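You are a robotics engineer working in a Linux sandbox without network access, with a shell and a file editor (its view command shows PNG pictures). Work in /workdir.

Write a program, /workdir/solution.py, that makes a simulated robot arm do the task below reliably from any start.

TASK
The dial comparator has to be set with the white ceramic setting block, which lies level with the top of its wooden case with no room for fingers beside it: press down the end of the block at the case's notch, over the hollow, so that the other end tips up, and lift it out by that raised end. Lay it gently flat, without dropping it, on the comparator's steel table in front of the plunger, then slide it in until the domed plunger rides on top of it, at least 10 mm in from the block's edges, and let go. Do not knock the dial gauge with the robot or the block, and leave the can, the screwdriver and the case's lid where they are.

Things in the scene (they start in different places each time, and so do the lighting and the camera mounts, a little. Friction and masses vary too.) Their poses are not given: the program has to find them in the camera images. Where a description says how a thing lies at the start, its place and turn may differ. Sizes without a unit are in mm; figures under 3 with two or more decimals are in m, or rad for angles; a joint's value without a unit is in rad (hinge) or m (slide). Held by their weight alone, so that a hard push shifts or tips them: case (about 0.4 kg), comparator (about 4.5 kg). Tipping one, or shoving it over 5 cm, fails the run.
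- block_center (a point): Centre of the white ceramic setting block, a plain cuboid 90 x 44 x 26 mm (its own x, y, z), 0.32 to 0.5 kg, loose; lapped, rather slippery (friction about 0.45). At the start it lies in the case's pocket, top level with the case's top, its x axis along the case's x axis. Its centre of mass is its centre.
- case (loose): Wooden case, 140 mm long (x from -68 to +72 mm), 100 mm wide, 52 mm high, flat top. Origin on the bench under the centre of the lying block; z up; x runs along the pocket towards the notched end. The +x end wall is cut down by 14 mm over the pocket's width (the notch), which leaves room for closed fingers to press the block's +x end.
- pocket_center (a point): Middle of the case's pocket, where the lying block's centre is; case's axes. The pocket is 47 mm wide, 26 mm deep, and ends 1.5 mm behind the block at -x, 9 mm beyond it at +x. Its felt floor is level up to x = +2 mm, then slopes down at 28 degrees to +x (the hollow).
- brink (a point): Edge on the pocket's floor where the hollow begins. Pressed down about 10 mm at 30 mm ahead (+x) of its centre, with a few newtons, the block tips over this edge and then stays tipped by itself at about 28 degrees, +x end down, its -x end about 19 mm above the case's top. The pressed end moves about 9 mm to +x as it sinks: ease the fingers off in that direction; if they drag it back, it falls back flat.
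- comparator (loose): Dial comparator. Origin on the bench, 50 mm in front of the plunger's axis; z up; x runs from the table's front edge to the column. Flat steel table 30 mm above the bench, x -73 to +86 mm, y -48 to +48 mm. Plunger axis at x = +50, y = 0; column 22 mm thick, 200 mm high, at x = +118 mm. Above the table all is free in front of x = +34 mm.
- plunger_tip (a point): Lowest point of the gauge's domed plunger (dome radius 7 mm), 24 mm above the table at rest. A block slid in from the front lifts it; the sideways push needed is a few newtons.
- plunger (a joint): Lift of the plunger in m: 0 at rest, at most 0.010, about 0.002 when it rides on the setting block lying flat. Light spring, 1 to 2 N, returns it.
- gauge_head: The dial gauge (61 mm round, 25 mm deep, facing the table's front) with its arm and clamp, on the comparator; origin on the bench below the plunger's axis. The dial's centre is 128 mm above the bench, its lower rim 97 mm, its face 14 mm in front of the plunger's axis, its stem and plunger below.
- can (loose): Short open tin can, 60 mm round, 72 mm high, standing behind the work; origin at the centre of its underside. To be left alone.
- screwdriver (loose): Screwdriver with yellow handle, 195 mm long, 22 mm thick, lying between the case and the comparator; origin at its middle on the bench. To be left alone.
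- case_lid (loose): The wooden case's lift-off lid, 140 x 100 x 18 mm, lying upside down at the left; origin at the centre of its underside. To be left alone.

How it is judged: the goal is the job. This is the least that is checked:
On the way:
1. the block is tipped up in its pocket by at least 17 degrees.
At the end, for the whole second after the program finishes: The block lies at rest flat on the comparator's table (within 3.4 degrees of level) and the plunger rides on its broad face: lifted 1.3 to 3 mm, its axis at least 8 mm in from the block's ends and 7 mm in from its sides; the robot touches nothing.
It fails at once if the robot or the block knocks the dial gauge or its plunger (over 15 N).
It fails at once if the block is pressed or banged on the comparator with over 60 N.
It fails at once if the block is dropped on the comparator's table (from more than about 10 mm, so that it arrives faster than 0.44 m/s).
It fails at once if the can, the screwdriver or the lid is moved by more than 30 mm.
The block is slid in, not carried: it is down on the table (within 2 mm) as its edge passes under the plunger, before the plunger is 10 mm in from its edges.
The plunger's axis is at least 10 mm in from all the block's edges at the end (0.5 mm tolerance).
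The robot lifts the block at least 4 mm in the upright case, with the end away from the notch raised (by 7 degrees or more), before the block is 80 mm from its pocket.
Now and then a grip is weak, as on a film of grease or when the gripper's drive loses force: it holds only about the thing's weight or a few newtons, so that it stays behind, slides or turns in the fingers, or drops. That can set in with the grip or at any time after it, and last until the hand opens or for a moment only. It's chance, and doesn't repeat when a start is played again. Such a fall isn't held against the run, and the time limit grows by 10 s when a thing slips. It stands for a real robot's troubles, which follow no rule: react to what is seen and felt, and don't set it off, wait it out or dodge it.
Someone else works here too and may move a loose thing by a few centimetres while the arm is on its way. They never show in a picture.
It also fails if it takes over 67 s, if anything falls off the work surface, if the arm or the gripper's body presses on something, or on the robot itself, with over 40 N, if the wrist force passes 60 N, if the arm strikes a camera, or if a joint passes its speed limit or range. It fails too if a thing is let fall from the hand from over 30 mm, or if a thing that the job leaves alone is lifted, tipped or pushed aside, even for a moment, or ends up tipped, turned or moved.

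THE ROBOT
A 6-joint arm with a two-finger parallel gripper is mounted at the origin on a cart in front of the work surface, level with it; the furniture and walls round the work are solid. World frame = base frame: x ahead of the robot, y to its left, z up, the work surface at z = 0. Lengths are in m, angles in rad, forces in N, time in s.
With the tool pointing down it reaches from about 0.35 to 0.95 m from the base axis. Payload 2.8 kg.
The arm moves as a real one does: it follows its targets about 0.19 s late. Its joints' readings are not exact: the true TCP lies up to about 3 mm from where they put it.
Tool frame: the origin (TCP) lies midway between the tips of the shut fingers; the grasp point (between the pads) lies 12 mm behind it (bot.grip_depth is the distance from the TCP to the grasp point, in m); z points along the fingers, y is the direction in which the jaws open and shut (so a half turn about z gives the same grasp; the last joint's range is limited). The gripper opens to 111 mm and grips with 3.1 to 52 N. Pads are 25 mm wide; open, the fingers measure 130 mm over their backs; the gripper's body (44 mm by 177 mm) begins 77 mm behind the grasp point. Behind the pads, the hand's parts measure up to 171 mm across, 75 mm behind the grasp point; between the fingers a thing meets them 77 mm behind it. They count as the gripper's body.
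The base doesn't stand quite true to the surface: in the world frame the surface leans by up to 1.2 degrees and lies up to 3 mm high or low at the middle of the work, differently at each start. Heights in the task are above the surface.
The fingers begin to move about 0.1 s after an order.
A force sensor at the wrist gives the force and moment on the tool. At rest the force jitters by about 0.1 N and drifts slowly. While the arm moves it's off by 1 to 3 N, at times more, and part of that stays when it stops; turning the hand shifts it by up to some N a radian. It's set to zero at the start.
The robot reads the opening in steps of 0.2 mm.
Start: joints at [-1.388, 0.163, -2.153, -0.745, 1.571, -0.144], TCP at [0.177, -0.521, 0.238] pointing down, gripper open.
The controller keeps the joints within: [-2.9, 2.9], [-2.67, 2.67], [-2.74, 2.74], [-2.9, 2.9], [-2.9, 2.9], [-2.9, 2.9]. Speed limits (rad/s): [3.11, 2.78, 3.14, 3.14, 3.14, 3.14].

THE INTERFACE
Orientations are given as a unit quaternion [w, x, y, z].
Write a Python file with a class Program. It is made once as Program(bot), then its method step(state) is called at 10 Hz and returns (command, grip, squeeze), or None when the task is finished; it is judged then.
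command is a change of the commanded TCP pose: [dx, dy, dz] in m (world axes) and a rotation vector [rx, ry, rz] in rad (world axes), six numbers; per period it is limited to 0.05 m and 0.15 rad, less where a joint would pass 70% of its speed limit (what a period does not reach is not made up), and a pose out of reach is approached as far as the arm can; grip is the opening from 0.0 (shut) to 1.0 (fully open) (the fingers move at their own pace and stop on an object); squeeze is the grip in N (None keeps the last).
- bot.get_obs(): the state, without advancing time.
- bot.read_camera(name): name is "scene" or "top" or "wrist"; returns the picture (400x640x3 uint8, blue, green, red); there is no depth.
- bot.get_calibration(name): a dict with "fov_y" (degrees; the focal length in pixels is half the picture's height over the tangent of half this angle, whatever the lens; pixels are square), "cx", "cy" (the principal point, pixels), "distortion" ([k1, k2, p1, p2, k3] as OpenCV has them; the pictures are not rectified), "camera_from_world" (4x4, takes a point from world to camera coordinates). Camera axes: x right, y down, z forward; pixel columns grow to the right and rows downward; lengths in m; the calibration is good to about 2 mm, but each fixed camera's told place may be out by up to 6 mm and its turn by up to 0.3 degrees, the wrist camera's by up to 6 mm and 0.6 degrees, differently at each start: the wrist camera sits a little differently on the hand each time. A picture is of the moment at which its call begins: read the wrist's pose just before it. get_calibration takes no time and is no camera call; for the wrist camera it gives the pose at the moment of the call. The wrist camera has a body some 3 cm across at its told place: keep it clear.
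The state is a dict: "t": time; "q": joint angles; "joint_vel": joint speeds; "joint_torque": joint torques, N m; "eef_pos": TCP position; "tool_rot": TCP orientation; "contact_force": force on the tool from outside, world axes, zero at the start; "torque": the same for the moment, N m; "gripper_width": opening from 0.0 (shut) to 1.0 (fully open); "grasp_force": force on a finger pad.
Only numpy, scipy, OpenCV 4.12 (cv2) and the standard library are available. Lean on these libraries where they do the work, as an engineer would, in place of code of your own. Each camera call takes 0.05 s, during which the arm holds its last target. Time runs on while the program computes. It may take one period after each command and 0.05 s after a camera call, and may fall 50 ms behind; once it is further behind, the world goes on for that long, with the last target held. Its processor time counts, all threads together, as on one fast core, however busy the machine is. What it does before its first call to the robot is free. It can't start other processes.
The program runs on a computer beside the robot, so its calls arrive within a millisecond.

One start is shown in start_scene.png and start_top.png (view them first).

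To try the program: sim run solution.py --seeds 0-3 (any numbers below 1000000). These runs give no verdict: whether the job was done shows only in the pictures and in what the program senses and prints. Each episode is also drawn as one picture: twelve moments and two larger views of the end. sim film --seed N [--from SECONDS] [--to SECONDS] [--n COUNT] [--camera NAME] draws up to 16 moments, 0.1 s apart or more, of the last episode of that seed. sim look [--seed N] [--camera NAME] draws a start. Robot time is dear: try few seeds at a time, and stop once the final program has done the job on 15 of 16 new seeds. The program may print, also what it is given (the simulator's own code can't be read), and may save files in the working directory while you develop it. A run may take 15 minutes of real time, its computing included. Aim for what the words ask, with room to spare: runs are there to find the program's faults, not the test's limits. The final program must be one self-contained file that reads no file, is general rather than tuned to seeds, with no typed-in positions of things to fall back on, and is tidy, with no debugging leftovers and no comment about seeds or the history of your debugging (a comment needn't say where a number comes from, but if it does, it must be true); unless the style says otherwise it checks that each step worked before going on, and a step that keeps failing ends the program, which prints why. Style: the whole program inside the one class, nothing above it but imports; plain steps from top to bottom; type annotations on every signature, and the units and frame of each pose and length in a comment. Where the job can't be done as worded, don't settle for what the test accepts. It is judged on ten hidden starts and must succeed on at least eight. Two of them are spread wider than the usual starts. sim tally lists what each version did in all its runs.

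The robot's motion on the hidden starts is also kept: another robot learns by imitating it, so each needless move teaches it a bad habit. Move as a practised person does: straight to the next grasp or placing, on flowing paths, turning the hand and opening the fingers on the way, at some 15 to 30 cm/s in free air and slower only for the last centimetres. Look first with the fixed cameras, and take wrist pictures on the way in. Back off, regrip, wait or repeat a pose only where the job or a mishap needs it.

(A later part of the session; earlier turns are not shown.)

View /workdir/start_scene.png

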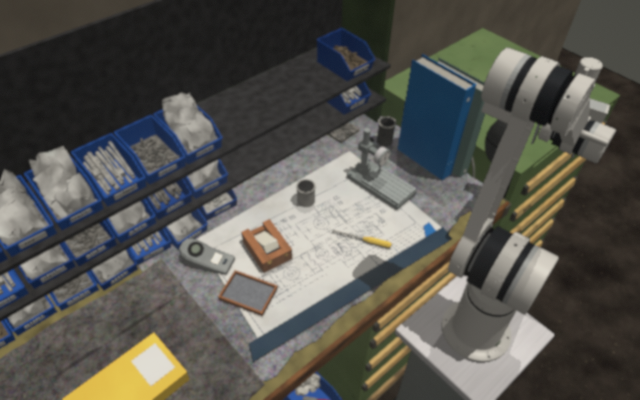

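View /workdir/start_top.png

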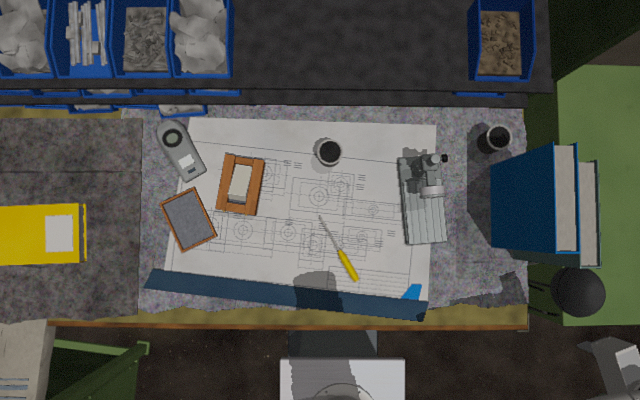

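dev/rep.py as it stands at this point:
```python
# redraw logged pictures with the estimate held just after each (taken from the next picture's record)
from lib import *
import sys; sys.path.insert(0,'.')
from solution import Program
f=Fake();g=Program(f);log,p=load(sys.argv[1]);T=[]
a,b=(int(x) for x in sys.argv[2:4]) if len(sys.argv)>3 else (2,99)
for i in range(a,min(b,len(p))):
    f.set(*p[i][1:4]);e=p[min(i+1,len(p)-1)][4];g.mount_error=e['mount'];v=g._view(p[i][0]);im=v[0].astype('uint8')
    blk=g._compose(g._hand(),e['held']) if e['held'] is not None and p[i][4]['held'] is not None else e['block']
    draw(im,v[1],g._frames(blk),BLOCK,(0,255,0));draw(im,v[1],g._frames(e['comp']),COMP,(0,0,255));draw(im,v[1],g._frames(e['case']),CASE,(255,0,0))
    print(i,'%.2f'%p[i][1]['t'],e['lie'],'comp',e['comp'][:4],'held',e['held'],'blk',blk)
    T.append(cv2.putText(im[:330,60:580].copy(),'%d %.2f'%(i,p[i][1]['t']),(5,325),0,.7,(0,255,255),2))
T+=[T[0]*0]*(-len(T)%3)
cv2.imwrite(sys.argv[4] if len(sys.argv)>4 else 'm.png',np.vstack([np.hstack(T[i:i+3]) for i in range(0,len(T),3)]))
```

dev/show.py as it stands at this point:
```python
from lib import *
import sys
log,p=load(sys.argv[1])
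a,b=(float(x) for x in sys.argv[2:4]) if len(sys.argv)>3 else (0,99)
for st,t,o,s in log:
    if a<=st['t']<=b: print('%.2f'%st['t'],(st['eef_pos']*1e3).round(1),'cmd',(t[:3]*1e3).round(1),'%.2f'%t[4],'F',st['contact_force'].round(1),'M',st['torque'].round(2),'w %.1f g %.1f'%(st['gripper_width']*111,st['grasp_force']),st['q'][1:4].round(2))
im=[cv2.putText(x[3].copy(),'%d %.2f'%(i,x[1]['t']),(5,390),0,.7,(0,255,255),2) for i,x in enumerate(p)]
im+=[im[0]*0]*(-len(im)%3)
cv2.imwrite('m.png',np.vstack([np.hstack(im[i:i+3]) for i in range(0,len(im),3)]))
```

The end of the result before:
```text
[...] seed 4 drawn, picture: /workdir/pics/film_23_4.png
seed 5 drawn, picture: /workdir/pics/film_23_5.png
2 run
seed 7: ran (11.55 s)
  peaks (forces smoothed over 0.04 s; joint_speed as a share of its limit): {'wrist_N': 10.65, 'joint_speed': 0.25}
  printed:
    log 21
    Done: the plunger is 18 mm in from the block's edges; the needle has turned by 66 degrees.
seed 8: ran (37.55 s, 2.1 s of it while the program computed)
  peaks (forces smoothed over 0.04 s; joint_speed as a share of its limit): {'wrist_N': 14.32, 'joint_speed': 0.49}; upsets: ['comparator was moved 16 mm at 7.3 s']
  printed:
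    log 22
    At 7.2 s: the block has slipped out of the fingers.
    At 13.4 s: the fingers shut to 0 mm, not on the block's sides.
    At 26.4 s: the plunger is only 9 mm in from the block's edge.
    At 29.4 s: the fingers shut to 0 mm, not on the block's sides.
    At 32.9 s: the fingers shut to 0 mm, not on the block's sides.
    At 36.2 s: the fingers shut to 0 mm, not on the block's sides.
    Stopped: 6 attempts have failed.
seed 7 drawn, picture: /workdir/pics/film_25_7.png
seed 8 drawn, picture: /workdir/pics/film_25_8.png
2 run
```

```bash
cd /workdir; python3 dev/rep.py 19 6 15 m.png; python3 dev/rep.py 22 6 27 m2.png; python3 dev/rep.py 20 6 21 m3.png; python3 dev/show.py 21 5.5 10.4 > o.txt; python3 dev/rep.py 19 6 15 m.png >/dev/null; awk 'NR%2' o.txt | cut -c1-130
```

View /workdir/m.png

View /workdir/m2.png

View /workdir/m3.png

```text
6 6.70 tipped comp [ 0.585  -0.1341  0.     -0.3115] held None blk [ 0.5893  0.0657  0.1051 -0.2993  0.3915 -0.0006]
7 7.45 tipped comp [ 0.5852 -0.1343  0.0008 -0.3115] held None blk [ 0.5893  0.0657  0.1051 -0.2993  0.3915 -0.0006]
8 8.30 side comp [ 0.5852 -0.1343  0.0008 -0.3115] held None blk [0.4847 0.1247 0.013  0.0547 0.     0.    ]
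9 14.21 side comp [ 0.5856 -0.1336  0.0023 -0.3115] held None blk [0.4847 0.1247 0.013  0.0547 0.     0.    ]
10 15.06 side comp [ 0.5856 -0.1336  0.0023 -0.3115] held None blk [0.4847 0.1247 0.013  0.0547 0.     0.    ]
11 17.27 side comp [ 0.5856 -0.1336  0.0023 -0.314 ] held None blk [0.4847 0.1247 0.013  0.0547 0.     0.    ]
12 18.12 side comp [ 0.5856 -0.1336  0.0023 -0.314 ] held None blk [0.4847 0.1247 0.013  0.0547 0.     0.    ]
13 20.03 side comp [ 0.5856 -0.1336  0.0023 -0.314 ] held None blk [0.4847 0.1247 0.013  0.0547 0.     0.    ]
14 20.88 side comp [ 0.5856 -0.1336  0.0023 -0.314 ] held None blk [0.4847 0.1247 0.013  0.0547 0.     0.    ]
6 7.20 tipped comp [ 0.5007 -0.2138  0.     -0.1221] held None blk [ 0.5079 -0.0272  0.1107  0.0143  0.3353 -0.0064]
7 7.95 tipped comp [ 0.5007 -0.2138  0.     -0.1221] held None blk [ 0.5079 -0.0272  0.1107  0.0143  0.3353 -0.0064]
8 8.80 astray comp [ 0.5007 -0.2138  0.     -0.1221] held None blk [ 0.4414 -0.0622  0.0431  0.4842  1.56    0.    ]
9 10.51 astray comp [ 0.5007 -0.2138  0.     -0.1221] held None blk [ 0.4429 -0.0652  0.0431  0.4842  1.56    0.    ]
10 14.26 astray comp [ 0.5007 -0.2138  0.     -0.1221] held None blk [ 0.4429 -0.0652  0.0431  0.4842  1.56    0.    ]
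11 15.11 astray comp [ 0.5007 -0.2138  0.     -0.1221] held None blk [ 0.4469 -0.0812  0.0111 -1.0525  0.      0.    ]
12 18.15 astray comp [ 0.5007 -0.2138  0.     -0.1221] held [ 0.0264  0.     -0.0078 -0.      0.2635  0.    ] blk [ 0.4504 -0.0781  0.0392 -1.0103 -0.001   0.0015]
13 21.00 astray comp [ 0.5007 -0.2138  0.     -0.1221] held [ 0.0244  0.     -0.0158  0.      0.32    0.    ] blk [ 0.4512 -0.0779  0.045  -1.0092  0.0534  0.0036]
14 21.65 astray comp [ 0.5118 -0.1996 -0.0008 -0.1246] held [ 0.0244  0.     -0.0158  0.      0.32    0.    ] blk [ 0.4598 -0.1163  0.0931 -0.7132  0.0682  0.0012]
15 22.30 astray comp [ 0.5118 -0.1991 -0.0022 -0.1271] held [ 0.0244  0.     -0.0158  0.      0.32    0.    ] blk [ 0.4747 -0.1827  0.0866 -0.1968  0.093  -0.0025]
16 22.90 astray comp [ 0.511  -0.1979 -0.0015 -0.1296] held [ 0.0266  0.     -0.0133  0.      0.22    0.    ] blk [ 0.4884 -0.1972  0.0612 -0.1266  0.0021  0.0022]
17 23.95 table comp [ 0.511  -0.1979 -0.0015 -0.1296] held None blk [ 0.5386 -0.2018  0.0341 -0.1293 -0.0029 -0.0009]
18 26.40 table comp [ 0.5098 -0.1986  0.0015 -0.1296] held None blk [ 0.5237 -0.1992  0.0445 -0.1293  0.      0.    ]
19 26.95 table comp [ 0.5123 -0.1989 -0.003  -0.1311] held None blk [ 0.5098 -0.1976  0.04   -0.1293  0.      0.    ]
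20 27.50 table comp [ 0.5123 -0.1989 -0.003  -0.1311] held None blk [ 0.5064 -0.1966  0.04   -0.1193  0.      0.    ]
21 30.35 table comp [ 0.5123 -0.1989 -0.003  -0.1286] held None blk [ 0.5064 -0.1966  0.04   -0.1193  0.      0.    ]
22 30.90 table comp [ 0.5123 -0.1989 -0.003  -0.1286] held None blk [ 0.5064 -0.1966  0.04   -0.1293  0.      0.    ]
23 33.75 table comp [ 0.5123 -0.1989 -0.0037 -0.1296] held None blk [ 0.5059 -0.1991  0.0392 -0.0993  0.      0.    ]
24 34.30 table comp [ 0.5123 -0.1989 -0.0037 -0.1296] held None blk [ 0.5059 -0.1991  0.0392 -0.0993  0.      0.    ]
6 6.10 tipped comp [ 0.5635  0.1642 -0.0015 -0.778 ] held None blk [ 0.4333 -0.1704  0.0968 -0.2426  0.4538 -0.0002]
7 6.95 side comp [ 0.5635  0.1642 -0.0015 -0.778 ] held None blk [ 0.4368 -0.1064  0.0095 -0.5936  0.      0.    ]
8 12.60 side comp [ 0.5627  0.1639  0.     -0.779 ] held None blk [ 0.4368 -0.1064  0.0095 -0.5936  0.      0.    ]
9 13.45 astray comp [ 0.5627  0.1639  0.     -0.779 ] held None blk [ 0.4378 -0.1054  0.01   -0.5736  0.      0.    ]
10 15.73 astray comp [ 0.5627  0.1639  0.     -0.779 ] held [ 0.0275  0.     -0.0031  0.      0.0888  0.    ] blk [ 0.4397 -0.1039  0.0386 -0.5739 -0.0019 -0.0001]
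11 18.58 astray comp [ 0.5627  0.1639  0.     -0.779 ] held [ 0.0275  0.     -0.0031  0.      0.0888  0.    ] blk [ 0.4403 -0.1041  0.053  -0.5738 -0.0056  0.0006]
12 19.43 astray comp [ 0.5625  0.1635  0.0015 -0.774 ] held [ 0.0275  0.     -0.0031  0.      0.0888  0.    ] blk [ 0.4552  0.0496  0.0962 -0.6632  0.0416  0.0007]
13 20.18 astray comp [ 0.5637  0.1642 -0.0023 -0.7715] held [ 0.0275  0.     -0.0031  0.      0.0888  0.    ] blk [ 0.5249  0.1744  0.0893 -0.762   0.0852  0.0044]
14 20.73 astray comp [ 0.563   0.1639 -0.003  -0.7565] held [ 0.0285  0.     -0.0003  0.     -0.0112  0.    ] blk [ 0.545   0.1833  0.0625 -0.7678  0.0002 -0.0037]
15 21.28 table comp [ 0.563   0.1639 -0.003  -0.7565] held None blk [ 0.585   0.145   0.0414 -0.7567 -0.0036  0.0052]
16 23.73 table comp [ 0.563   0.1639 -0.003  -0.7565] held None blk [ 0.585   0.145   0.0414 -0.7567 -0.0036  0.0052]
5.50 [520.7 -75.9 120.7] cmd [520.2  -2.8 118.8] -0.13 F [ 0.2  0.4 -2.9] M [0.02 0.22 0.02] w 43.6 g 52.0 [ 0.45 -2.39 -1.34]
5.70 [522.2 -25.2 123. ] cmd [520.6  40.8 118.9] -0.16 F [ 0.8 -1.1 -6.6] M [0.05 0.31 0.01] w 43.6 g 52.0 [ 0.47 -2.43 -1.45]
5.95 [522.   30.3 122. ] cmd [519.3  82.7 115.7] -0.20 F [-2.3 -0.2 -5.1] M [0.08 0.4  0.01] w 43.6 g 52.0 [ 0.51 -2.46 -1.55]
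6.15 [522.4  65.2 122. ] cmd [516.2 125.7 107.8] -0.23 F [ 0.1  0.3 -4.2] M [0.   0.39 0.  ] w 43.6 g 52.0 [ 0.54 -2.47 -1.62]
6.35 [520.6 107.5 116.4] cmd [513.6 154.4  98.2] -0.26 F [-1.6 -2.2  5.1] M [-0.41  0.27 -0.09] w 45.5 g 3.2 [ 0.59 -2.47 -1.72]
6.55 [513.9 142.1 104.6] cmd [514.7 158.7  88.9] -0.26 F [-1.   0.7 -2. ] M [-0.01  0.29 -0.  ] w 47.5 g 2.9 [ 0.66 -2.47 -1.8 ]
6.80 [513.1 156.8  93.4] cmd [522.7 158.5  77.3] -0.26 F [-1.8 -0.7 -0.3] M [-0.01  0.39 -0.02] w 45.8 g 3.0 [ 0.71 -2.46 -1.85]
7.00 [519.8 158.   83. ] cmd [528.7 158.4  67.2] -0.26 F [-1.1 -0.2 -1.3] M [ 0.    0.37 -0.01] w 45.3 g 3.0 [ 0.75 -2.44 -1.87]
7.25 [526.7 159.   69. ] cmd [529.8 158.3  60.9] -0.26 F [-0.9 -0.2 -1.6] M [-0.03  0.37 -0.01] w 44.9 g 2.9 [ 0.8  -2.41 -1.89]
7.45 [529.  159.5  64.3] cmd [530.2 158.2  55.7] -0.26 F [-0.8 -0.  -1.7] M [-0.02  0.36 -0.02] w 44.7 g 2.9 [ 0.82 -2.4  -1.9 ]
7.65 [529.7 159.6  58.7] cmd [528.7 158.2  51.6] -0.26 F [-1.5  2.5  4. ] M [0.25 0.37 0.08] w 43.1 g 4.6 [ 0.84 -2.39 -1.92]
7.90 [530.4 158.7  54.8] cmd [534.9 158.   55.4] -0.26 F [-0.1 -1.9  9.4] M [-0.61 -0.4  -0.17] w 46.2 g 5.0 [ 0.86 -2.39 -1.94]
8.10 [532.7 158.5  54.3] cmd [544.3 157.5  55.3] -0.26 F [-4.2 -0.1  8. ] M [-0.26  0.42 -0.1 ] w 46.4 g 4.8 [ 0.86 -2.38 -1.93]
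8.30 [540.3 157.8  54. ] cmd [555.1 157.   55.3] -0.26 F [-3.4 -0.4  5. ] M [-0.13  0.44 -0.05] w 46.2 g 4.1 [ 0.85 -2.36 -1.9 ]
8.50 [550.5 157.   54.3] cmd [565.2 156.6  54.7] -0.26 F [-1.8  0.4  0.2] M [-0.03  0.39 -0.01] w 46.2 g 3.4 [ 0.85 -2.33 -1.87]
8.70 [561.2 156.2  55. ] cmd [572.7 156.2  53.9] -0.26 F [-1.3 -0.3 -2.1] M [-0.    0.52 -0.03] w 45.3 g 2.9 [ 0.85 -2.31 -1.84]
8.90 [570.2 155.9  55.5] cmd [575.6 156.1  53.1] -0.26 F [-1.5 -0.3 -1.8] M [-0.04  0.53 -0.03] w 44.9 g 2.9 [ 0.85 -2.28 -1.82]
9.10 [575.5 155.7  56.3] cmd [575.6 156.1  52.3] -0.26 F [-1.1  0.1 -3.1] M [-0.02  0.5  -0.01] w 44.4 g 2.9 [ 0.85 -2.27 -1.81]
9.30 [576.7 155.8  56. ] cmd [575.6 156.1  52.3] -0.26 F [-1.7  0.3  0.2] M [ 0.02  0.34 -0.  ] w 44.0 g 10.9 [ 0.85 -2.27 -1.81]
9.50 [576.1 155.7  53.7] cmd [565.7 156.5  64.2] -0.26 F [-0.7 -0.1 -0.1] M [0.01 0.19 0.01] w 63.2 g 0.0 [ 0.85 -2.27 -1.81]
9.70 [571.1 154.9  55.9] cmd [545.4 157.5  88.7] -0.26 F [-0.1  0.5 -0.9] M [0.01 0.16 0.01] w 69.9 g 0.0 [ 0.84 -2.28 -1.8 ]
9.90 [555.2 152.9  78.7] cmd [528.5 158.3 109. ] -0.26 F [ 0.9 -1.  -0.3] M [-0.01  0.16  0.  ] w 70.1 g 0.0 [ 0.77 -2.34 -1.79]
10.10 [538.1 154.3 102.8] cmd [525.7 158.4 112.3] -0.26 F [-0.7  0.2 -0.3] M [-0.01  0.21  0.01] w 70.1 g 0.0 [ 0.68 -2.4  -1.77]
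```

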